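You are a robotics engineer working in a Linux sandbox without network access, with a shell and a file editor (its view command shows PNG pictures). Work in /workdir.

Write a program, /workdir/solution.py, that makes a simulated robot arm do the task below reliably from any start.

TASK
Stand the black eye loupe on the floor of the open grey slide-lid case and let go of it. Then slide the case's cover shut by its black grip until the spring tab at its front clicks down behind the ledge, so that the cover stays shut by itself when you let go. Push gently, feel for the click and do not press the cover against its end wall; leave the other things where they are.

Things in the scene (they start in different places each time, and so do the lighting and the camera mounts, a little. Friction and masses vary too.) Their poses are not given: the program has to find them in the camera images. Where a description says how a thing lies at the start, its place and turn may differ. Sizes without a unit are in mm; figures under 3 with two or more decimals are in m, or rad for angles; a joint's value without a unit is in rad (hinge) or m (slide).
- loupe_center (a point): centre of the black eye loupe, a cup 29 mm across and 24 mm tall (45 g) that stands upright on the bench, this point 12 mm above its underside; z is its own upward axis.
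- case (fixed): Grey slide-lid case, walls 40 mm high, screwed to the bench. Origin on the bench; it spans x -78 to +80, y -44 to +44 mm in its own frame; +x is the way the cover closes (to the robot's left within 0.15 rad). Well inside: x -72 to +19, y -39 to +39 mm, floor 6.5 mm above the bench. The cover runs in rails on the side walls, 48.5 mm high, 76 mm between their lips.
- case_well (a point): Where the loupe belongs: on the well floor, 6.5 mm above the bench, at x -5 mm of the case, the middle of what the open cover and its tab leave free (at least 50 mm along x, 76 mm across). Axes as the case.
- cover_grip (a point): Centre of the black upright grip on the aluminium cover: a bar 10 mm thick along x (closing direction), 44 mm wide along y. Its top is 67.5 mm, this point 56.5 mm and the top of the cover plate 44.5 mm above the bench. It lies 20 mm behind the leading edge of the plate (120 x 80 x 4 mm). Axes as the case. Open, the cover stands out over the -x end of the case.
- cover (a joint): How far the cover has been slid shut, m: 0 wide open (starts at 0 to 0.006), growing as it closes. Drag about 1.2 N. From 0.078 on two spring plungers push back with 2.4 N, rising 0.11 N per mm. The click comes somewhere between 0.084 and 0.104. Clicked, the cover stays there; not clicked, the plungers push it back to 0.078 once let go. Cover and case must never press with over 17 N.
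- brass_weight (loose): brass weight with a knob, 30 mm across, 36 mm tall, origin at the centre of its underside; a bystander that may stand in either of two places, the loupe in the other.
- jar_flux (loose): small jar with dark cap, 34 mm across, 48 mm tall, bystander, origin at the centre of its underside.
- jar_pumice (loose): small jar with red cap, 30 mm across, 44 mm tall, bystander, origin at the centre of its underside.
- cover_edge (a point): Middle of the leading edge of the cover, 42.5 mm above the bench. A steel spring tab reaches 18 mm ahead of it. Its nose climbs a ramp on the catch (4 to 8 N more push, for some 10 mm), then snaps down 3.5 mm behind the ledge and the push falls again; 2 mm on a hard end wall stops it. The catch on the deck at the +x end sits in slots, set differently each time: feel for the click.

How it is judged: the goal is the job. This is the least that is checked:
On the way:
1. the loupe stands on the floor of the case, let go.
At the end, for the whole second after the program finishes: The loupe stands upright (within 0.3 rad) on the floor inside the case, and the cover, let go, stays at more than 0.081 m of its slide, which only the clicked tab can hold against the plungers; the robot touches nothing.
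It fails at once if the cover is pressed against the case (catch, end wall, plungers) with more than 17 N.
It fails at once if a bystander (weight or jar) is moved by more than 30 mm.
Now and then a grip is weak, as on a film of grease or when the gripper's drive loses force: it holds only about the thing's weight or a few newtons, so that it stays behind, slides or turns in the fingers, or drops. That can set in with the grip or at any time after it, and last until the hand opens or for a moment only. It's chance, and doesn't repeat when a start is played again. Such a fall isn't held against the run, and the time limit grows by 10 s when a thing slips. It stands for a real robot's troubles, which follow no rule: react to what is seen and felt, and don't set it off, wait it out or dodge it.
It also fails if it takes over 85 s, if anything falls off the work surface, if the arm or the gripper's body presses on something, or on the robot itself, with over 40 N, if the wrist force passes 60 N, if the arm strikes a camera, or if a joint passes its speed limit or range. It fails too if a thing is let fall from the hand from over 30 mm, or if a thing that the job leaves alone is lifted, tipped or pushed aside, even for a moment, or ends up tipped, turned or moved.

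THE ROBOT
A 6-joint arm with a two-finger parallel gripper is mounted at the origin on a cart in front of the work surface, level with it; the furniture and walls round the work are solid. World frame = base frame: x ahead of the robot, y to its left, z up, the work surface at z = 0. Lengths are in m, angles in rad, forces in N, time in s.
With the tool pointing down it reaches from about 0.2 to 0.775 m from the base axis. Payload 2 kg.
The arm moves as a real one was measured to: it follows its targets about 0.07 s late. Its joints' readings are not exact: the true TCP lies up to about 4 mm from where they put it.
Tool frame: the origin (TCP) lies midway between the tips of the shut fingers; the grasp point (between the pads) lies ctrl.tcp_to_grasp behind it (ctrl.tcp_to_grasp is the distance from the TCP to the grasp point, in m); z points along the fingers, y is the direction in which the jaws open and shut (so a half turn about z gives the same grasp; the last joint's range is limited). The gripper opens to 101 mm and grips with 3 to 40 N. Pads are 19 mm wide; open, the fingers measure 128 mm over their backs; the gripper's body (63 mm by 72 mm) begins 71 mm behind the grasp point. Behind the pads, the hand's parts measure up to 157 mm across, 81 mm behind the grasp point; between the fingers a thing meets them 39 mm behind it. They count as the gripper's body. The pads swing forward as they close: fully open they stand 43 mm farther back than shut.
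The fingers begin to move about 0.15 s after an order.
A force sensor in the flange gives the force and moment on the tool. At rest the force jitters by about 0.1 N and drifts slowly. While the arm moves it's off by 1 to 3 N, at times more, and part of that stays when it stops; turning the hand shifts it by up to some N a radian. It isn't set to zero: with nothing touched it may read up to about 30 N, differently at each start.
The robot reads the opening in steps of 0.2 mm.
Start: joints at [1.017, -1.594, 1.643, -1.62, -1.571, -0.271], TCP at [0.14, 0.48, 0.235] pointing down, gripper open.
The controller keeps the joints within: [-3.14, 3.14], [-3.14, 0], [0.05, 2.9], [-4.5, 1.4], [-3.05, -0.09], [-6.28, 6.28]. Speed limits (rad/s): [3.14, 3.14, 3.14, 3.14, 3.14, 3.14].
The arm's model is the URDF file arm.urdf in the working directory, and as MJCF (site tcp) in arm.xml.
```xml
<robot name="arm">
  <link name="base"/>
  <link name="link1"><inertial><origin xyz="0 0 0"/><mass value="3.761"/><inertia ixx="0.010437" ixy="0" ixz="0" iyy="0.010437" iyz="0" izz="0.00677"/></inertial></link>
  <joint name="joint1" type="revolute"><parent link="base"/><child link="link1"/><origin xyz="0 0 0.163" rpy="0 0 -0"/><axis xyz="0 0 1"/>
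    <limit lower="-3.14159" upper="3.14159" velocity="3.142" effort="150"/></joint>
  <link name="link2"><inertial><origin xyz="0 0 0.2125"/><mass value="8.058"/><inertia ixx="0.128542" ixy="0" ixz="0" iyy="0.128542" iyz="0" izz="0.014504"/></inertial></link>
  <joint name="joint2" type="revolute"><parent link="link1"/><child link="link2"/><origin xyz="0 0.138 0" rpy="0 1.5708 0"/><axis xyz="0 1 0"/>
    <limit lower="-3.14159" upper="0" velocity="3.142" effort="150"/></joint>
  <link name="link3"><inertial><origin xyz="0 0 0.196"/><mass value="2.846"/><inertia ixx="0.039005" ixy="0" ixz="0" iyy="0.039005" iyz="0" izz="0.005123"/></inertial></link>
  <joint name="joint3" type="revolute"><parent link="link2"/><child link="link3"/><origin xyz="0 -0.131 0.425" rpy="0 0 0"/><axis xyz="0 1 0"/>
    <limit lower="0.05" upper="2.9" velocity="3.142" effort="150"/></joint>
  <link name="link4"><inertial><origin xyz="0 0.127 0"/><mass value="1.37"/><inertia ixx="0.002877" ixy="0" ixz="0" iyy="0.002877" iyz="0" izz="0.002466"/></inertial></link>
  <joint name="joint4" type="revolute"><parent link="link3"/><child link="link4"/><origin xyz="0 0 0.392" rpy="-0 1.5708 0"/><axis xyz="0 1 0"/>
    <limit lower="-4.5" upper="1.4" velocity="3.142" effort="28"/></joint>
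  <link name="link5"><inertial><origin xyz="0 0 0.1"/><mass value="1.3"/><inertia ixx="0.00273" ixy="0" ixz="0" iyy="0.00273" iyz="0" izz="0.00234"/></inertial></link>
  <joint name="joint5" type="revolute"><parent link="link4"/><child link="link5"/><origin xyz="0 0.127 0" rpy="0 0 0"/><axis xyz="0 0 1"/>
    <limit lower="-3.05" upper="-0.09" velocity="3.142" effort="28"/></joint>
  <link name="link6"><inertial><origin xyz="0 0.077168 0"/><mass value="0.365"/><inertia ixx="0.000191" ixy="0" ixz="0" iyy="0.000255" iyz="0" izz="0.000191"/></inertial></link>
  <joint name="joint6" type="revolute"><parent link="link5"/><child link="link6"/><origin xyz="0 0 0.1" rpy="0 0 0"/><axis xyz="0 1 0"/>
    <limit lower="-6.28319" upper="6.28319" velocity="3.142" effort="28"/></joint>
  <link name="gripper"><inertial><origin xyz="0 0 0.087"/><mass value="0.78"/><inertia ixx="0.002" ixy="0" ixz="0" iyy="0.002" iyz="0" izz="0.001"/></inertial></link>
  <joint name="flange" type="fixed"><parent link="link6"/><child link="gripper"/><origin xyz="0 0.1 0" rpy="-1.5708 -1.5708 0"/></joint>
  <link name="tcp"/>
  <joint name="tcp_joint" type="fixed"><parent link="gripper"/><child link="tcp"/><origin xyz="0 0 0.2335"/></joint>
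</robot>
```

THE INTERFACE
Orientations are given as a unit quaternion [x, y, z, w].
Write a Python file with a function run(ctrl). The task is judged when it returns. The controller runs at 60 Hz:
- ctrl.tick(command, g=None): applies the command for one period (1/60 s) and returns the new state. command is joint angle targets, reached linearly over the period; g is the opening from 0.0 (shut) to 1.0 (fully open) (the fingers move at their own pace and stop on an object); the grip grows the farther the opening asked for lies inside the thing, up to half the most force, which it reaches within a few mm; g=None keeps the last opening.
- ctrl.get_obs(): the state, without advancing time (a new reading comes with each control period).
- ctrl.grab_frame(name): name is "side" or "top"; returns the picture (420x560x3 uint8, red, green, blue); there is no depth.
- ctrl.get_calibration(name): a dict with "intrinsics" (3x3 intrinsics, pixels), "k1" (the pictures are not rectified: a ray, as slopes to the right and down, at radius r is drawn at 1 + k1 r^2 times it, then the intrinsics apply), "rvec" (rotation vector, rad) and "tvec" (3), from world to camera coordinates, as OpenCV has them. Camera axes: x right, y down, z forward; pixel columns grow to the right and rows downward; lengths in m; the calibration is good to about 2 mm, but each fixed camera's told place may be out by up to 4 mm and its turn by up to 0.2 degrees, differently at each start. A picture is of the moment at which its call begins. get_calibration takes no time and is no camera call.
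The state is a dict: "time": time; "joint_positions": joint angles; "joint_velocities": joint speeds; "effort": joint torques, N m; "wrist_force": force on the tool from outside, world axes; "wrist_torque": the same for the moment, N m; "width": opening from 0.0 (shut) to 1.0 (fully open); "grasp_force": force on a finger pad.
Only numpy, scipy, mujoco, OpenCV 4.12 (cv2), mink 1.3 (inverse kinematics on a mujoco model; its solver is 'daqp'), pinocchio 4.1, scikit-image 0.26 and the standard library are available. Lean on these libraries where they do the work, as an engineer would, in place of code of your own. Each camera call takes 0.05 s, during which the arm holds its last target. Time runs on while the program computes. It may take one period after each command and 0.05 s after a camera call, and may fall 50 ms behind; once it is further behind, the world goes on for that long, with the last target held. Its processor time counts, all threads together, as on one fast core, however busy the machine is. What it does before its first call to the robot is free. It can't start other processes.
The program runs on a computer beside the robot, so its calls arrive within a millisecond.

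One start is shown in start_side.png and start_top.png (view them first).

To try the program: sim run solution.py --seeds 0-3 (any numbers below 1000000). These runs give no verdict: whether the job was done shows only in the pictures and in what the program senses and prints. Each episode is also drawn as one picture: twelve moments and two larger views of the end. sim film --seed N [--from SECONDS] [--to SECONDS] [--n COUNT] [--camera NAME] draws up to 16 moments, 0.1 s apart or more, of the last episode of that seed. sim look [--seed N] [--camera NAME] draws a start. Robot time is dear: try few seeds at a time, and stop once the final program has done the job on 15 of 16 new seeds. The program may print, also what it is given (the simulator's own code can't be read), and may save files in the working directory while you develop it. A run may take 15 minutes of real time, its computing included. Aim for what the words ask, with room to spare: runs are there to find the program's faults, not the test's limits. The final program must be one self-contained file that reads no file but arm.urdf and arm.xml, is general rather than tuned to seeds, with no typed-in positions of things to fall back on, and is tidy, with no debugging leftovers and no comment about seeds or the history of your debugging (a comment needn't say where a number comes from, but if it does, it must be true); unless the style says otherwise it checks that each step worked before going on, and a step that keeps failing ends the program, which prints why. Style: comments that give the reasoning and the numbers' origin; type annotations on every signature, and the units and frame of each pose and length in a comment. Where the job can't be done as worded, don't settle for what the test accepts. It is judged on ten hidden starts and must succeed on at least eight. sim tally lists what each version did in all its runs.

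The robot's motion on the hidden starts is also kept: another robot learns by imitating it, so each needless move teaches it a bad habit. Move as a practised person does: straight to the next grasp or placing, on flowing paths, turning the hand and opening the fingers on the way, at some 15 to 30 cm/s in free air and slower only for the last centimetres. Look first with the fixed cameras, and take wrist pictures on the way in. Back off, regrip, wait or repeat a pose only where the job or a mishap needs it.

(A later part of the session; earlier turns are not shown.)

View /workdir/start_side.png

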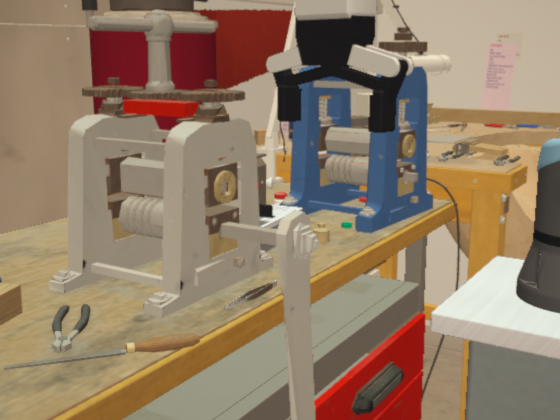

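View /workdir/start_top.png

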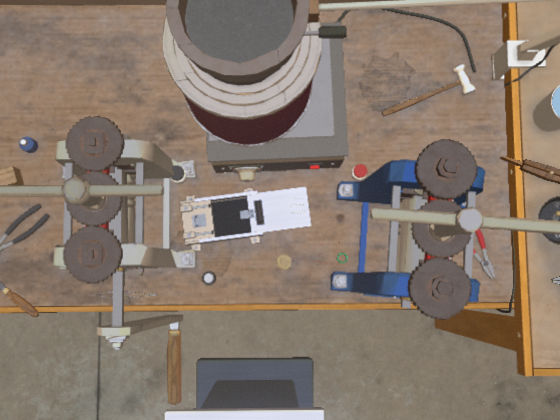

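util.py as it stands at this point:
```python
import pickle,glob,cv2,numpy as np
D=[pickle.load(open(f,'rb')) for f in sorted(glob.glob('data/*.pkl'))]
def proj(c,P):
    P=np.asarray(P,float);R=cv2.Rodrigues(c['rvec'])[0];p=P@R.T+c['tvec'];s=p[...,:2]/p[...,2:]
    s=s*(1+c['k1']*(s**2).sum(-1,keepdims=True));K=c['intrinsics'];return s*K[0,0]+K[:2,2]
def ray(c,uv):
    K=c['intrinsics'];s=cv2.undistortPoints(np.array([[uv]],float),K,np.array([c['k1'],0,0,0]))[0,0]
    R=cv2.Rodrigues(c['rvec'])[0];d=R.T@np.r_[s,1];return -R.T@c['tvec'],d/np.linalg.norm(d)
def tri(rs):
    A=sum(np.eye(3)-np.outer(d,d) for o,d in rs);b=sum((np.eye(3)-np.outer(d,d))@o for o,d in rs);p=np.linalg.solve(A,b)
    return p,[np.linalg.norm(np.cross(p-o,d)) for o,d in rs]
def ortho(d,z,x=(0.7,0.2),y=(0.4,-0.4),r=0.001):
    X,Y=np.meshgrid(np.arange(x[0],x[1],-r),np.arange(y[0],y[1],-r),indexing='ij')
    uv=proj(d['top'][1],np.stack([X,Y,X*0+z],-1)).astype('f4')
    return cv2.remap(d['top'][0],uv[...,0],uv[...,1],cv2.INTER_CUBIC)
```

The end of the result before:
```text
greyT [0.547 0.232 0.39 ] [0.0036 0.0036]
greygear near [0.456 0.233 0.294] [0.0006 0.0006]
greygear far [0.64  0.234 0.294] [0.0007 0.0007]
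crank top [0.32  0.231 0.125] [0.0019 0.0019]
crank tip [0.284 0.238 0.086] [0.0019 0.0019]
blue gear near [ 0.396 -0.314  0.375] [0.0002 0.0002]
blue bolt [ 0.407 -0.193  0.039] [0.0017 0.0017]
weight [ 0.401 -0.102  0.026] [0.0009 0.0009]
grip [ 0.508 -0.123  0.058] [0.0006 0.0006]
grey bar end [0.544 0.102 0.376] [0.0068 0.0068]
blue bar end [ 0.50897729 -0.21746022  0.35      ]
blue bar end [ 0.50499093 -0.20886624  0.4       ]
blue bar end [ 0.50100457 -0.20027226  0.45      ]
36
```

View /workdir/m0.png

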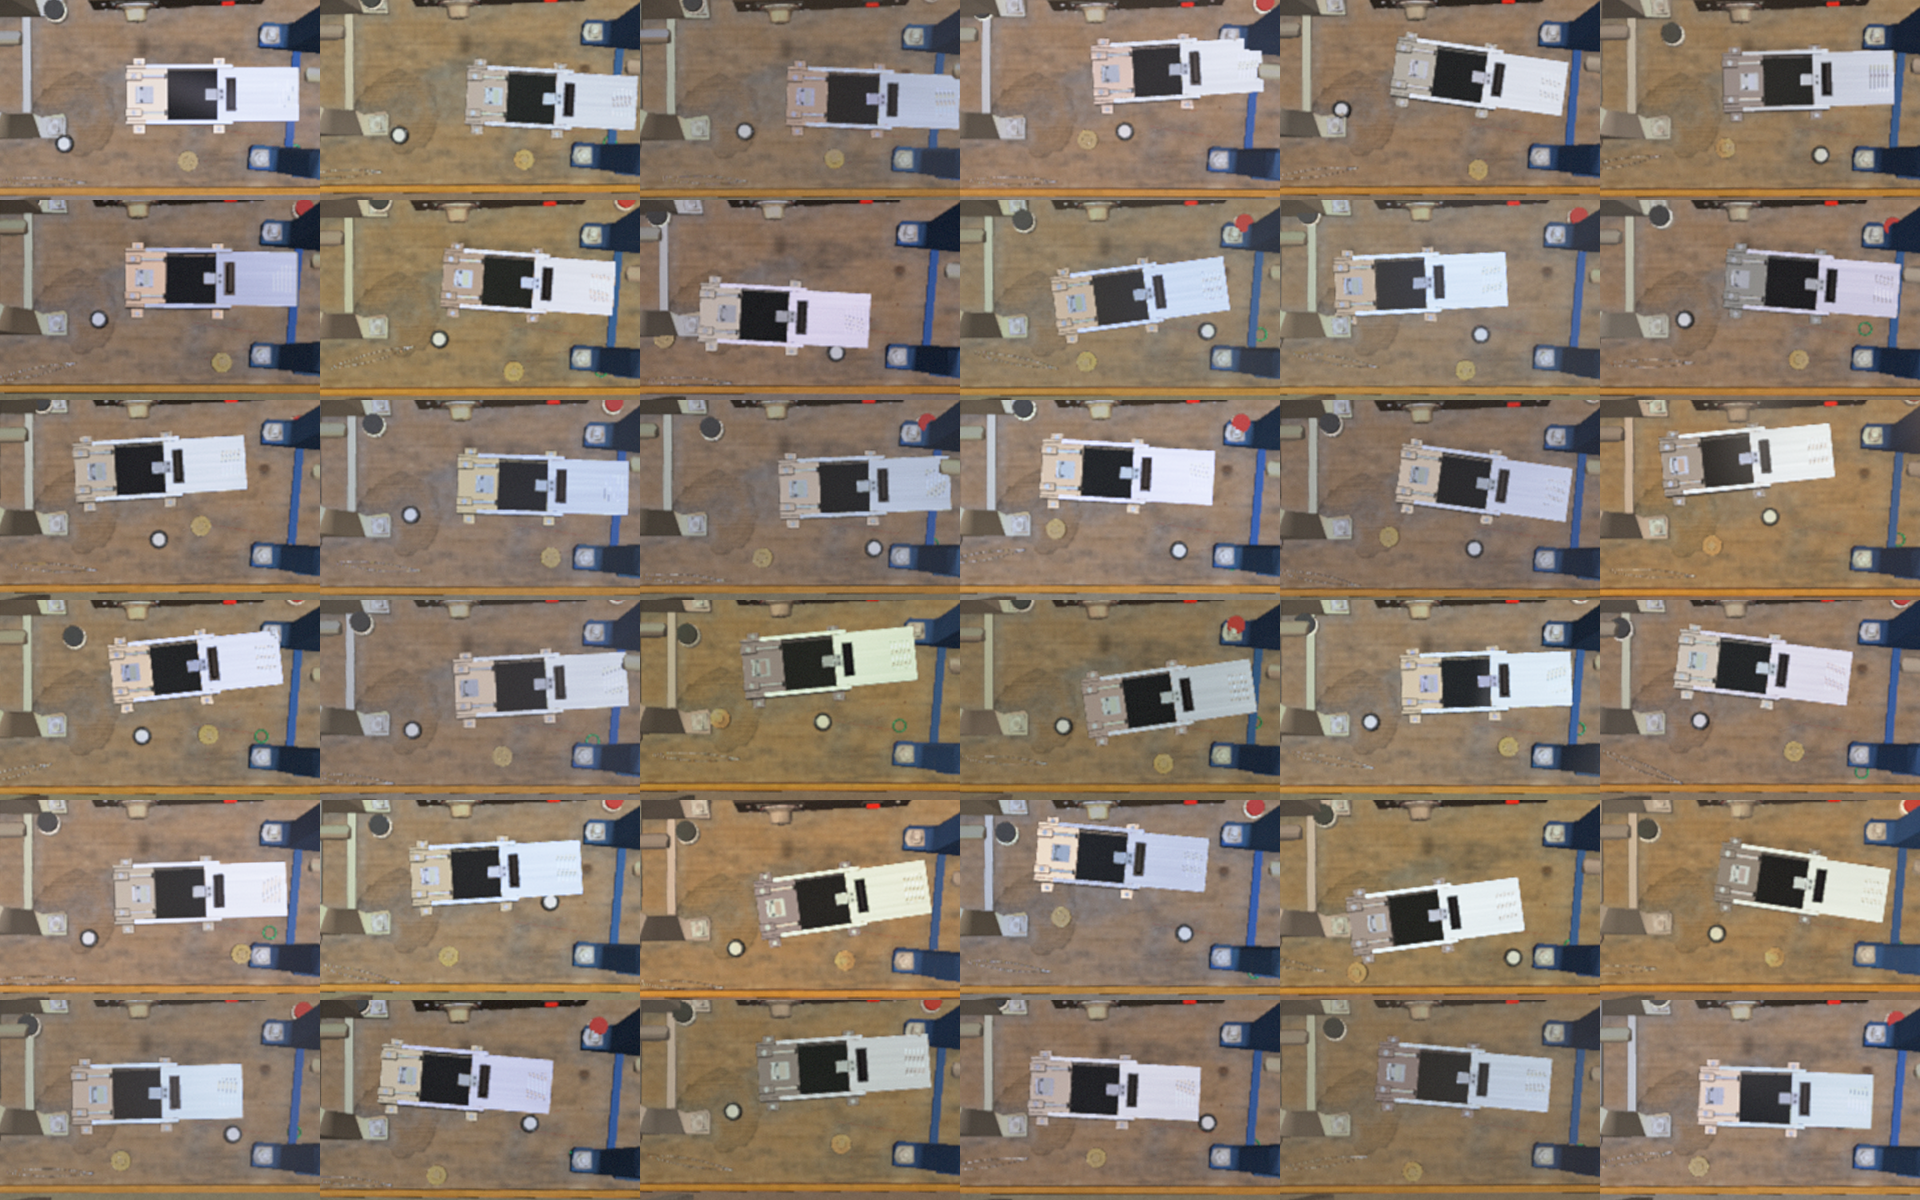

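```bash
cd /workdir; cat > vis.py <<'E'
from __future__ import annotations
from dataclasses import dataclass
import cv2, numpy as np
from scipy import ndimage, optimize
Vec=np.ndarray
def rot2(a): return np.array([[np.cos(a),-np.sin(a)],[np.sin(a),np.cos(a)]])
class View:
    def __init__(s,img,c):
        s.rgb=img.astype('f4'); s.grey=s.rgb.mean(2); s.K=np.asarray(c['intrinsics']); s.k1=c['k1']; s.R=cv2.Rodrigues(np.asarray(c['rvec']))[0]; s.t=np.asarray(c['tvec'])
    def project(s,P):
        p=P@s.R.T+s.t;q=p[...,:2]/p[...,2:];q=q*(1+s.k1*(q**2).sum(-1,keepdims=True));return q*np.diag(s.K)[:2]+s.K[:2,2]
    def sample(s,P):
        uv=s.project(P);return ndimage.map_coordinates(s.grey,[uv[...,1],uv[...,0]],order=1,mode='nearest')
    def plan(s,z):
        uv=s.project(np.dstack([GRID,np.full(GRID.shape[:2],z)])).astype('f4');return cv2.remap(s.rgb,uv,None,cv2.INTER_LINEAR)
CELL=0.002
GRID=np.stack(np.meshgrid(np.arange(0.30,0.70,CELL),np.arange(-0.32,0.26,CELL),indexing='ij'),-1)
def case_pts(p,loc):
    return np.c_[loc[:,:2]@rot2(p[2]).T+p[:2],loc[:,2]]
E0=-0.055
def find_case(v):
    g=np.log(v.plan(0.0445).mean(2)+10)
    o=np.stack(np.meshgrid(np.arange(-30,31),np.arange(-60,61),indexing='ij'),-1)*CELL
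    best=(-1,)
    for yaw in np.pi/2+np.arange(-0.18,0.181,0.045):
        x,y=np.moveaxis(o@rot2(yaw),-1,0); y=abs(y)
        t=np.full(x.shape,.6,'f4')
        t[(y<.044)&(x<.05)&(x>-.078)|(y<.04)&(x<-.07)]=1
        t[(y<.038)&(x>.019)&(x<.08)]=.8
        t[(y<.038)&(x<.019)&(x>E0+.003)]=0
        t[(y<.009)&(x<E0+.021)&(x>E0)]=.9
        t[(y<.022)&(abs(x-(E0+.003-.02))<.006)]=0
        r=cv2.matchTemplate(g,t,cv2.TM_CCOEFF_NORMED);_,m,_,(j,i)=cv2.minMaxLoc(r)
        if m>best[0]:best=(m,np.r_[GRID[i+30,j+60],yaw,0.003])
    score,p=best
    # edges: start,end,z,normal(toward bright),moves
    edges=[((.019,-.02),(.019,.02),.040,(1,0),0)]
    for sg in(-1,1):
        edges+=[((E0,sg*.014),(E0,sg*.032),.0445,(-1,0),1),((E0-.035,sg*.04),(E0-.095,sg*.04),.0445,(0,-sg),1),((-.04,sg*.044),(.04,sg*.044),.0485,(0,-sg),0)]
    L=[];N=[];M=[]
    for a,b,z,n,m in edges:
        k=12;L.append(np.c_[np.linspace(a,b,k),np.full(k,z)]);N+=[(*n,0)]*k;M+=[m]*k
    L=np.vstack(L);N=np.array(N,float);M=np.array(M)
    def place(p,L): return case_pts(p,L+np.outer(M*p[3],[1,0,0]))
    for reach in(.006,.003):
        ds=np.arange(-reach,reach,.00025)
        P=place(p,L);n=place(p,L+N)-P
        prof=v.sample(P[:,None]+ds[None,:,None]*n[:,None]+.001*n[:,None])-v.sample(P[:,None]+ds[None,:,None]*n[:,None]-.001*n[:,None])
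        hit=P+ds[prof.argmax(1)][:,None]*n
        f=optimize.least_squares(lambda p:((place(p,L)-hit)*n).sum(1),p,loss='soft_l1',f_scale=.0005);p=f.x
    return score,p,f.fun.reshape(len(edges),-1)
def ring_scores(g,r_in,r_ring,r_out):
    pass
def find_loupe(v):
    g=np.log(v.plan(0.022).mean(2)+10)
    def sh(r,a): return cv2.warpAffine(g,np.float32([[1,0,-r*np.sin(a)/CELL],[0,1,-r*np.cos(a)/CELL]]),g.shape[::-1],borderMode=cv2.BORDER_REPLICATE)
    A=np.arange(16)*np.pi/8
    c=np.array([np.minimum(sh(.005,a),sh(.018,a))-sh(.012,a) for a in A])
    s=np.sort(c,0)[:4].mean(0)
    i=np.unravel_index(s.argmax(),s.shape); s2=s.copy();s2[np.linalg.norm(GRID-GRID[i],axis=2)<.02]=-1
    return s[i],GRID[i],s2.max()
def find_weight(v):
    im=v.plan(0.02)+10
    g=np.log(im[...,:2].mean(2)/im[...,2])
    g=cv2.GaussianBlur(g,(0,0),1)
    def sh(r,a): return cv2.warpAffine(g,np.float32([[1,0,-r*np.sin(a)/CELL],[0,1,-r*np.cos(a)/CELL]]),g.shape[::-1],borderMode=cv2.BORDER_REPLICATE)
    A=np.arange(16)*np.pi/8
    c=np.array([sh(.011,a)-sh(.019,a) for a in A])
    s=np.sort(c,0)[:8].mean(0)
    i=np.unravel_index(s.argmax(),s.shape); s2=s.copy();s2[np.linalg.norm(GRID-GRID[i],axis=2)<.02]=-1
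    return s[i],GRID[i],s2.max()
if __name__=='__main__':
    from util import D;import time
    np.set_printoptions(precision=3,suppress=True,linewidth=200);F=[]
    for k,d in enumerate(D):
        t=time.time();v=View(*d['top']);sc,p,f=find_case(v);l=find_loupe(v);w=find_weight(v);F.append(np.median(f,1))
        print(k,'%.2f'%sc,p,'%.1f'%(np.median(abs(f))*1e3),'L %.2f/%.2f'%(l[0],l[2]),l[1],(l[1]-p[:2])@rot2(p[2]),'W %.2f/%.2f'%(w[0],w[2]),w[1],'%.2f'%(time.time()-t))
    print(np.mean(F,0)*1e3,np.std(F,0)*1e3)
E
python vis.py
```

```text
0 0.91 [ 0.521 -0.047  1.421 -0.001] 0.4 L 0.25/-0.00 [0.45 0.08] [0.115 0.089] W 0.29/0.26 [ 0.65  -0.272] 0.07
1 0.92 [ 0.539 -0.04   1.704 -0.   ] 0.5 L 0.28/0.00 [0.44 0.07] [0.122 0.083] W 0.25/0.22 [ 0.67  -0.258] 0.06
2 0.92 [ 0.532 -0.102  1.447  0.001] 0.4 L 0.22/0.00 [0.47  0.062] [0.155 0.081] W 0.27/0.23 [ 0.68  -0.274] 0.05
3 0.93 [ 0.545 -0.046  1.439  0.004] 0.4 L 0.26/0.01 [0.45  0.094] [0.126 0.112] W 0.24/0.21 [ 0.616 -0.244] 0.06
4 0.93 [ 0.51  -0.054  1.592  0.004] 0.4 L 0.21/0.00 [0.432 0.074] [0.129 0.075] W 0.19/0.13 [ 0.36  -0.304] 0.06
5 0.91 [ 0.516 -0.037  1.504 -0.   ] 0.4 L 0.17/-0.00 [ 0.446 -0.17 ] [-0.137  0.061] W 0.20/0.11 [ 0.36 -0.3 ] 0.06
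6 0.91 [ 0.527  0.004  1.535 -0.001] 0.5 L 0.18/0.00 [ 0.43  -0.092] [-0.1    0.093] W 0.21/0.20 [ 0.672 -0.25 ] 0.06
7 0.92 [ 0.522 -0.     1.488 -0.001] 0.5 L 0.20/-0.00 [0.434 0.034] [0.027 0.091] W 0.21/0.21 [ 0.618 -0.246] 0.06
8 0.91 [ 0.512 -0.013  1.655 -0.001] 0.5 L 0.26/0.00 [ 0.428 -0.102] [-0.081  0.091] W 0.27/0.16 [ 0.626 -0.242] 0.06
9 0.92 [ 0.539 -0.097  1.651  0.003] 0.5 L 0.21/0.00 [ 0.432 -0.052] [0.053 0.103] W 0.26/0.20 [ 0.654 -0.236] 0.06
10 0.93 [ 0.554 -0.047  1.463  0.003] 0.5 L 0.23/-0.00 [0.468 0.092] [0.129 0.1  ] W 0.24/0.23 [ 0.362 -0.298] 0.05
11 0.91 [ 0.511  0.014  1.429 -0.   ] 0.4 L 0.00/0.00 [0.408 0.2  ] [0.169 0.128] W 0.25/0.24 [ 0.66  -0.242] 0.06
12 0.93 [ 0.525 -0.065  1.471  0.004] 0.5 L 0.28/0.00 [0.488 0.086] [0.147 0.052] W 0.28/0.19 [ 0.61  -0.224] 0.05
13 0.93 [0.56  0.017 1.501 0.003] 0.4 L 0.26/0.01 [0.422 0.082] [0.055 0.142] W 0.22/0.20 [ 0.678 -0.254] 0.06
14 0.92 [0.518 0.003 1.684 0.004] 0.4 L 0.37/-0.00 [ 0.466 -0.158] [-0.154  0.07 ] W 0.26/0.24 [ 0.36  -0.298] 0.06
15 0.91 [ 0.527 -0.053  1.434  0.004] 0.4 L 0.21/0.00 [ 0.452 -0.172] [-0.128  0.058] W 0.21/0.20 [ 0.644 -0.248] 0.06
16 0.91 [ 0.533 -0.093  1.526 -0.   ] 0.6 L 0.20/-0.00 [0.454 0.006] [0.095 0.084] W 0.26/0.15 [ 0.632 -0.25 ] 0.05
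17 0.93 [ 0.553 -0.082  1.531  0.001] 0.3 L 0.17/0.00 [ 0.464 -0.128] [-0.05   0.087] W 0.20/0.19 [ 0.634 -0.236] 0.06
18 0.94 [0.536 0.013 1.445 0.002] 0.4 L 0.21/0.00 [ 0.45  -0.094] [-0.117  0.072] W 0.24/0.15 [ 0.362 -0.294] 0.05
19 0.91 [ 0.493  0.033  1.439 -0.001] 0.5 L 0.00/-0.00 [ 0.32  -0.242] [-0.296  0.136] W 0.25/0.23 [ 0.668 -0.256] 0.06
20 0.92 [ 0.486 -0.011  1.578  0.003] 0.5 L 0.15/-0.00 [ 0.412 -0.16 ] [-0.148  0.075] W 0.12/0.10 [ 0.358 -0.32 ] 0.06
21 0.92 [ 0.553 -0.002  1.445  0.002] 0.5 L 0.15/0.00 [ 0.448 -0.042] [-0.053  0.099] W 0.24/0.24 [ 0.364 -0.296] 0.06
22 0.91 [ 0.528 -0.086  1.612 -0.001] 0.3 L 0.23/0.00 [ 0.434 -0.078] [0.011 0.093] W 0.24/0.18 [ 0.638 -0.246] 0.05
23 0.92 [ 0.543 -0.06   1.45   0.002] 0.5 L 0.19/-0.00 [0.448 0.064] [0.112 0.109] W 0.24/0.24 [ 0.404 -0.198] 0.06
24 0.91 [ 0.497 -0.07   1.575  0.001] 0.1 L 0.29/-0.00 [0.424 0.104] [0.175 0.073] W 0.21/0.16 [ 0.36  -0.296] 0.05
25 0.93 [ 0.494 -0.099  1.517  0.003] 0.5 L 0.24/0.03 [0.438 0.082] [0.178 0.066] W 0.24/0.24 [ 0.678 -0.268] 0.06
26 0.91 [ 0.493 -0.099  1.53  -0.001] 0.4 L 0.18/0.00 [0.444 0.044] [0.141 0.055] W 0.22/0.16 [ 0.656 -0.238] 0.05
27 0.92 [ 0.532 -0.078  1.63   0.004] 0.4 L 0.23/-0.00 [ 0.444 -0.046] [0.038 0.086] W 0.24/0.19 [ 0.638 -0.258] 0.05
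28 0.92 [ 0.53  -0.051  1.434  0.   ] 0.4 L 0.27/0.01 [0.476 0.108] [0.15  0.075] W 0.26/0.23 [ 0.674 -0.23 ] 0.05
29 0.92 [ 0.518 -0.064  1.604  0.002] 0.3 L 0.15/0.00 [ 0.408 -0.132] [-0.064  0.112] W 0.25/0.19 [ 0.674 -0.266] 0.06
30 0.91 [ 0.522 -0.067  1.563  0.   ] 0.2 L 0.18/0.04 [0.462 0.054] [0.121 0.061] W 0.21/0.20 [ 0.63  -0.256] 0.06
31 0.92 [ 0.518 -0.064  1.501  0.   ] 0.5 L 0.17/0.00 [0.432 0.022] [0.079 0.092] W 0.25/0.24 [ 0.642 -0.26 ] 0.06
32 0.92 [0.468 0.03  1.516 0.004] 0.3 L 0.09/0.00 [ 0.41  -0.094] [-0.127  0.051] W 0.26/0.26 [ 0.674 -0.248] 0.06
33 0.91 [ 0.491 -0.022  1.702 -0.001] 0.5 L 0.18/-0.00 [ 0.444 -0.172] [-0.143  0.067] W 0.19/0.18 [ 0.36 -0.3 ] 0.06
34 0.91 [0.513 0.037 1.614 0.001] 0.5 L 0.12/0.00 [ 0.438 -0.1  ] [-0.133  0.081] W 0.17/0.14 [ 0.618 -0.248] 0.06
35 0.91 [ 0.517 -0.068  1.493 -0.001] 0.5 L 0.23/-0.00 [0.462 0.074] [0.138 0.066] W 0.23/0.15 [ 0.358 -0.3  ] 0.06
36 0.93 [0.535 0.008 1.631 0.001] 0.3 L 0.32/-0.00 [ 0.432 -0.038] [-0.039  0.106] W 0.22/0.16 [ 0.364 -0.3  ] 0.06
37 0.92 [ 0.512 -0.085  1.54   0.001] 0.4 L 0.20/0.02 [0.468 0.066] [0.15  0.049] W 0.21/0.14 [ 0.638 -0.24 ] 0.06
38 0.93 [ 0.509 -0.089  1.607  0.002] 0.4 L 0.23/0.00 [ 0.418 -0.15 ] [-0.058  0.093] W 0.20/0.11 [ 0.362 -0.298] 0.05
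39 0.92 [ 0.532 -0.003  1.512  0.   ] 0.3 L 0.22/-0.00 [ 0.414 -0.128] [-0.132  0.111] W 0.28/0.20 [ 0.606 -0.224] 0.06
40 0.93 [ 0.52  -0.058  1.436  0.001] 0.5 L 0.20/-0.00 [ 0.418 -0.09 ] [-0.046  0.097] W 0.23/0.18 [ 0.656 -0.272] 0.05
41 0.91 [0.546 0.026 1.668 0.002] 0.5 L 0.21/-0.00 [ 0.466 -0.054] [-0.072  0.088] W 0.24/0.15 [ 0.358 -0.3  ] 0.06
42 0.93 [ 0.536 -0.046  1.67   0.004] 0.5 L 0.22/-0.00 [ 0.436 -0.012] [0.044 0.096] W 0.25/0.20 [ 0.652 -0.246] 0.06
43 0.91 [ 0.511 -0.082  1.627  0.001] 0.5 L 0.14/0.00 [0.446 0.062] [0.148 0.057] W 0.21/0.19 [ 0.654 -0.248] 0.06
44 0.91 [ 0.543 -0.034  1.666 -0.001] 0.4 L 0.23/-0.00 [ 0.458 -0.074] [-0.031  0.088] W 0.23/0.22 [ 0.682 -0.264] 0.06
45 0.93 [ 0.488 -0.066  1.71   0.003] 0.5 L 0.24/-0.00 [0.452 0.046] [0.116 0.02 ] W 0.23/0.21 [ 0.364 -0.298] 0.06
46 0.92 [ 0.515 -0.062  1.605  0.003] 0.5 L 0.22/0.00 [0.458 0.066] [0.13  0.053] W 0.25/0.15 [ 0.654 -0.252] 0.06
47 0.91 [ 0.542  0.004  1.45  -0.001] 0.5 L 0.20/0.02 [0.46  0.052] [0.038 0.088] W 0.25/0.23 [ 0.646 -0.254] 0.06
48 0.93 [ 0.5   -0.051  1.606 -0.   ] 0.5 L 0.15/0.00 [0.434 0.068] [0.121 0.062] W 0.23/0.20 [ 0.666 -0.242] 0.06
49 0.92 [ 0.529 -0.017  1.628  0.003] 0.4 L 0.07/-0.00 [ 0.486 -0.146] [-0.127  0.05 ] W 0.23/0.18 [ 0.642 -0.242] 0.06
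50 0.93 [ 0.486 -0.056  1.708  0.   ] 0.5 L 0.21/0.01 [0.418 0.058] [0.122 0.051] W 0.23/0.22 [ 0.354 -0.302] 0.05
51 0.91 [0.556 0.005 1.486 0.002] 0.5 L 0.23/-0.00 [ 0.44  -0.136] [-0.15   0.104] W 0.26/0.24 [ 0.63  -0.244] 0.06
52 0.91 [ 0.46   0.015  1.703 -0.001] 0.5 L 0.25/0.00 [ 0.404 -0.15 ] [-0.156  0.078] W 0.24/0.23 [ 0.662 -0.272] 0.06
53 0.92 [ 0.521 -0.056  1.422  0.004] 0.5 L 0.25/0.01 [0.44  0.026] [0.069 0.092] W 0.22/0.21 [ 0.636 -0.27 ] 0.06
54 0.92 [0.499 0.011 1.594 0.003] 0.5 L 0.15/-0.00 [ 0.44 -0.15] [-0.16   0.063] W 0.20/0.11 [ 0.364 -0.302] 0.06
55 0.92 [0.523 0.028 1.486 0.002] 0.5 L 0.21/0.01 [ 0.456 -0.114] [-0.148  0.054] W 0.28/0.21 [ 0.602 -0.22 ] 0.06
56 0.92 [ 0.537 -0.057  1.635  0.001] 0.4 L 0.22/0.00 [0.474 0.062] [0.123 0.055] W 0.24/0.22 [ 0.364 -0.302] 0.06
57 0.92 [0.507 0.014 1.519 0.003] 0.4 L 0.25/0.00 [ 0.456 -0.172] [-0.189  0.042] W 0.25/0.21 [ 0.666 -0.268] 0.06
58 0.91 [ 0.527 -0.026  1.484 -0.002] 0.5 L -0.00/-0.00 [0.564 0.104] [ 0.133 -0.026] W 0.20/0.19 [ 0.67  -0.264] 0.05
59 0.90 [ 0.494 -0.029  1.528 -0.001] 0.5 L 0.00/-0.00 [0.544 0.174] [ 0.205 -0.041] W 0.15/0.15 [ 0.406 -0.2  ] 0.06
[-0.006  0.043  0.169  0.232 -0.041  0.188  0.193] [0.069 0.233 0.23  0.206 0.233 0.201 0.202]
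```

```bash
cd /workdir; sed -i 's|g=np.log(im\[...,:2\].mean(2)/im\[...,2\])|g=np.log(im[...,1]/im[...,2])|' vis.py; python vis.py | sed 's/.*W//' | paste - - - ; python - <<'E'
from util import *
ks=[11,19,32,58,59,49]
T=[np.vstack([cv2.resize(D[k]['side'][0][170:270,230:380],None,fx=4,fy=4,interpolation=cv2.INTER_CUBIC),ortho(D[k],0.024,(0.6,0.4),(0.08,-0.22),0.0005)[:400,:600]]) for k in ks]
cv2.imwrite('m0.png',np.vstack([np.hstack(T[i*3:i*3+3]) for i in range(2)])[...,::-1])
E
```

View /workdir/m0.png

```text
 0.18/0.18 [ 0.362 -0.302] 0.06	 0.16/0.13 [ 0.358 -0.296] 0.06	 0.19/0.18 [ 0.408 -0.194] 0.05
 0.15/0.15 [ 0.356 -0.296] 0.06	 0.16/0.12 [ 0.36  -0.302] 0.06	 0.15/0.09 [ 0.36 -0.3 ] 0.06
 0.15/0.11 [ 0.362 -0.302] 0.06	 0.16/0.10 [ 0.358 -0.302] 0.05	 0.13/0.12 [ 0.36  -0.302] 0.05
 0.15/0.09 [ 0.364 -0.298] 0.06	 0.19/0.09 [ 0.362 -0.298] 0.06	 0.19/0.18 [ 0.356 -0.302] 0.06
 0.14/0.14 [ 0.36 -0.3 ] 0.06	 0.15/0.14 [ 0.366 -0.298] 0.06	 0.21/0.15 [ 0.36  -0.296] 0.05
 0.15/0.08 [ 0.362 -0.3  ] 0.06	 0.16/0.12 [ 0.398 -0.15 ] 0.06	 0.14/0.13 [ 0.356 -0.302] 0.06
 0.20/0.13 [ 0.362 -0.294] 0.05	 0.19/0.12 [ 0.364 -0.296] 0.05	 0.10/0.09 [ 0.404 -0.202] 0.06
 0.17/0.08 [ 0.364 -0.294] 0.06	 0.13/0.13 [ 0.358 -0.302] 0.06	 0.18/0.18 [ 0.36  -0.302] 0.06
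 0.16/0.11 [ 0.358 -0.296] 0.06	 0.18/0.15 [ 0.364 -0.302] 0.06	 0.13/0.12 [ 0.402 -0.198] 0.06
 0.14/0.08 [ 0.356 -0.296] 0.06	 0.18/0.16 [ 0.362 -0.296] 0.06	 0.15/0.15 [ 0.358 -0.302] 0.06
 0.16/0.15 [ 0.396 -0.132] 0.06	 0.18/0.14 [ 0.36  -0.298] 0.06	 0.18/0.12 [ 0.362 -0.292] 0.06
 0.14/0.10 [ 0.36 -0.3 ] 0.06	 0.15/0.11 [ 0.386 -0.078] 0.06	 0.17/0.13 [ 0.358 -0.3  ] 0.06
 0.15/0.14 [ 0.364 -0.3  ] 0.06	 0.12/0.11 [ 0.404 -0.144] 0.06	 0.15/0.09 [ 0.362 -0.298] 0.06
 0.15/0.09 [ 0.362 -0.302] 0.06	 0.13/0.11 [ 0.356 -0.302] 0.06	 0.19/0.12 [ 0.358 -0.3  ] 0.06
 0.17/0.15 [ 0.438 -0.112] 0.06	 0.15/0.08 [ 0.362 -0.3  ] 0.06	 0.18/0.17 [ 0.366 -0.302] 0.05
 0.17/0.17 [ 0.364 -0.298] 0.05	 0.16/0.11 [ 0.42  -0.142] 0.05	 0.18/0.17 [ 0.364 -0.296] 0.06
 0.17/0.15 [ 0.41  -0.162] 0.05	 0.14/0.11 [ 0.364 -0.302] 0.06	 0.18/0.16 [ 0.354 -0.302] 0.05
 0.18/0.09 [ 0.36 -0.3 ] 0.06	 0.20/0.13 [ 0.362 -0.302] 0.05	 0.16/0.15 [ 0.408 -0.2  ] 0.05
 0.15/0.12 [ 0.364 -0.302] 0.06	 0.15/0.12 [ 0.356 -0.3  ] 0.05	 0.19/0.14 [ 0.364 -0.302] 0.05
 0.15/0.11 [ 0.36  -0.298] 0.05	 0.14/0.07 [ 0.362 -0.3  ] 0.05	 0.11/0.11 [ 0.36  -0.306] 0.06
[-0.006  0.043  0.169  0.232 -0.041  0.188  0.193] [0.069 0.233 0.23  0.206 0.233 0.201 0.202]
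```

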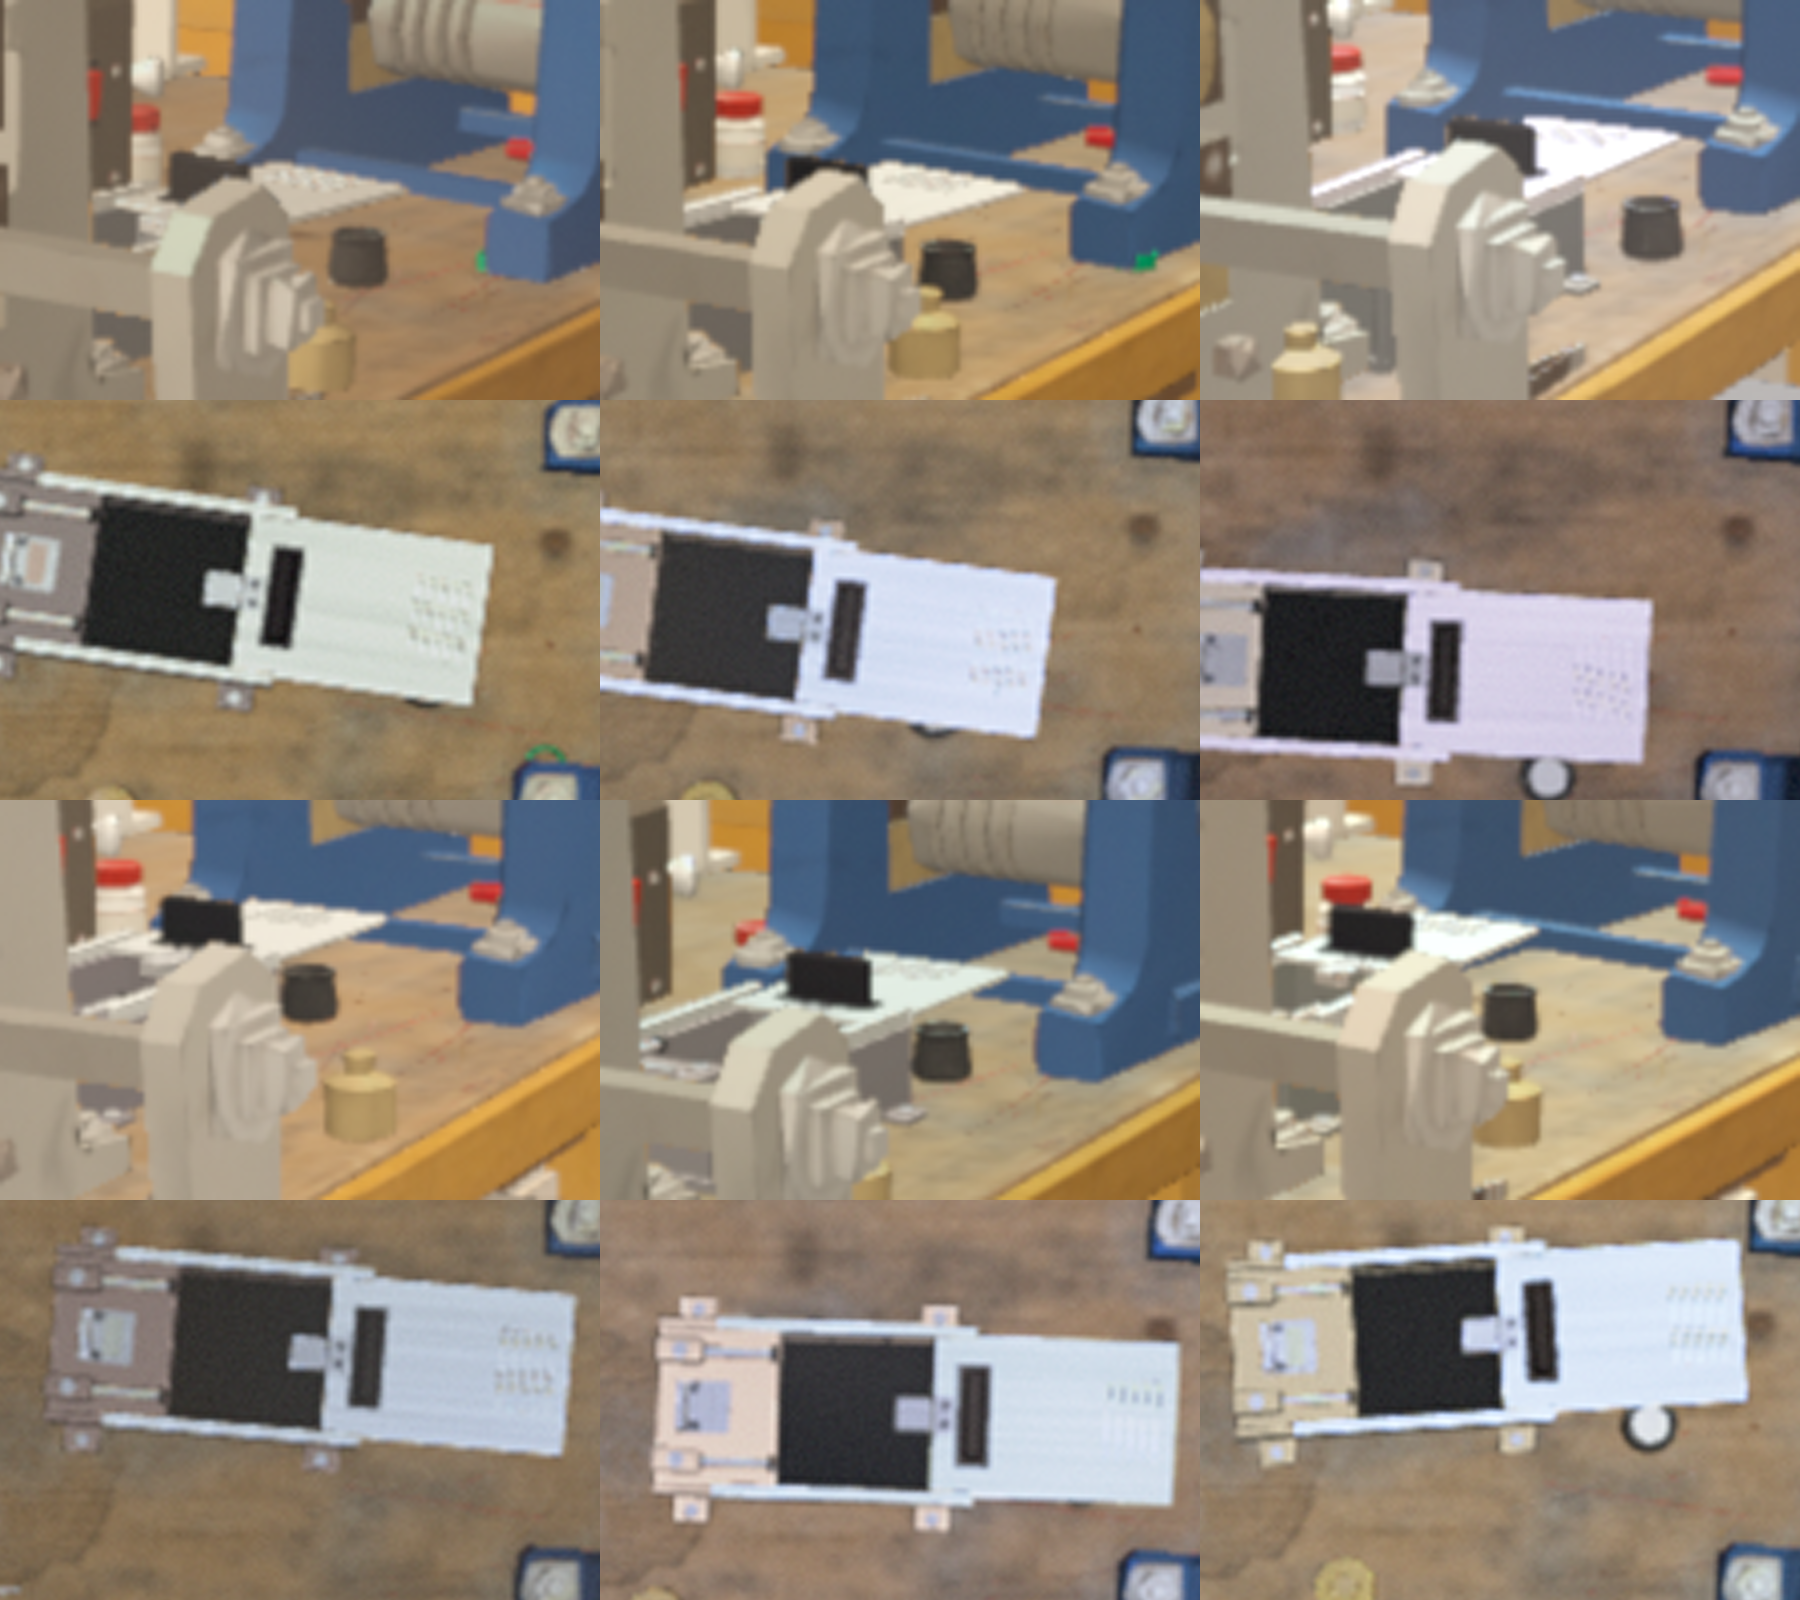

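```bash
cd /workdir; sed -i 's/^E0=.*/E0=-0.056/' vis.py; sed '/^if __name__/,$d' vis.py > exp1.py; cat >> exp1.py <<'E'
import mujoco, mink, pickle, glob
class Arm:
    def __init__(s,ctrl,m):
        s.c=ctrl;s.cfg=mink.Configuration(m);s.meas=mink.Configuration(m);s.task=mink.FrameTask('tcp','site',1.,1.)
        s.obs=ctrl.get_obs();s.cfg.update(s.obs['joint_positions']);T=s.cfg.get_transform_frame_to_world('tcp','site');R=T.rotation().as_matrix()
        s.p=np.r_[T.translation(),np.arctan2(R[1,1],R[0,1])];s.log=[];s.g=None;print('start',s.p,R)
    def tcp(s):
        s.meas.update(s.obs['joint_positions']);return s.meas.get_transform_frame_to_world('tcp','site').translation()
    def step(s,p):
        c,n=np.cos(p[3]),np.sin(p[3]);R=np.array([[-n,c,0],[c,n,0],[0,0,-1]])
        s.task.set_target(mink.SE3.from_rotation_and_translation(mink.SO3.from_matrix(R),p[:3]))
        for _ in range(2): s.cfg.integrate_inplace(mink.solve_ik(s.cfg,[s.task],1.,'daqp',damping=1e-6,limits=[]),1.)
        s.obs=o=s.c.tick(s.cfg.q,s.g);s.p=np.array(p)
        s.log.append(np.r_[o['time'],p,s.tcp(),o['wrist_force'],o['wrist_torque'],o['width'],o['grasp_force']])
    def go(s,pts,T):
        from scipy.interpolate import BPoly
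        b=BPoly(np.array([s.p]+list(pts))[:,None],[0,1])
        for u in np.linspace(0,1,int(T*60))[1:]: s.step(b(u**3*(10-15*u+6*u*u)))
    def wait(s,T):
        for _ in range(int(T*60)): s.step(s.p)
def run(ctrl):
    m=mujoco.MjModel.from_xml_path('arm.xml');S={}
    v=View(ctrl.grab_frame('top'),ctrl.get_calibration('top'));_,p,_=find_case(v);_,l,_=find_loupe(v);a=Arm(ctrl,m)
    def snap(n): S[n]=dict({c:(ctrl.grab_frame(c),ctrl.get_calibration(c)) for c in('top','side')},obs=a.obs,tcp=a.tcp(),p=a.p)
    yaw=p[2]-np.pi/2; yaw+=np.pi*np.round((a.p[3]-yaw)/np.pi)
    C=lambda x,y,z:np.r_[p[:2]+rot2(p[2])@[x,y],z,yaw]
    a.g=.55
    a.go([[.3,.1,.24,yaw],[*l,.2,yaw],[*l,.06,yaw]],3);a.wait(.2);snap('hover')
    a.go([[*l,.008,yaw]],1);a.wait(.2);snap('down');a.g=.15;a.wait(1);snap('grasp')
    a.go([[*l,.075,yaw]],1);a.go([C(-.007,0,.075)],1.2);a.wait(.2);snap('over')
    a.go([C(-.007,0,.025)],1);a.wait(.3);f0=a.obs['wrist_force'].copy()
    while a.obs['wrist_force'][2]-f0[2]<3 and a.p[2]>.008: a.step(a.p-[0,0,.01/60,0])
    a.wait(.3);snap('placed');a.g=.36;a.wait(.7);a.go([C(-.007,0,.085)],1);a.g=0
    x0=E0+p[3]-.025-.0095
    a.go([C(x0-.012,0,.085)],1);a.go([C(x0-.012,0,.053)],.8);a.wait(.2);snap('behind')
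    f0=a.obs['wrist_force'].copy();ax=np.r_[rot2(p[2])[:,0],0];x=x0-.012;hist=[]
    while True:
        x+=(.04 if x-x0+p[3]<.068 else .005)/60;a.step(C(x,0,.053));f=-(a.obs['wrist_force']-f0)@ax;hist.append(f)
        if f>15 or x-x0>.112 or (max(hist)>7 and f<max(hist)-3):break
    a.wait(.5);snap('shut');a.go([C(x-.02,0,.053)],1.5);a.go([C(x-.02,0,.1)],1);a.go([[.3,.05,.15,yaw]],1.5);snap('end')
    k=len(glob.glob('data/e*.pk'));pickle.dump(dict(S=S,log=np.array(a.log),p=p,l=l,x0=x0),open(f'data/e{k}.pk','wb'))
E
sim run exp1.py --seeds 7-7; python -c "import matplotlib"
```

```text
seed 7: ran (27.15 s, 0.05 s of it while the program computed)
  peaks (forces smoothed over 0.04 s; joint_speed as a share of its limit): {'wrist_N': 15.11, 'joint_speed': 0.48}
  printed:
    start [ 0.13951229  0.4801408   0.23499933 -0.28280865] [[ 2.79053827e-01  9.60275461e-01 -9.37657039e-06]
     [ 9.60275461e-01 -2.79053827e-01  1.67514941e-05]
     [ 1.34694809e-05 -1.36786590e-05 -1.00000000e+00]]
seed 7 drawn, picture: /workdir/pics/film_61_7.png
1 run
Traceback (most recent call last):
  File "<string>", line 1, in <module>
    import matplotlib
ModuleNotFoundError: No module named 'matplotlib'
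```

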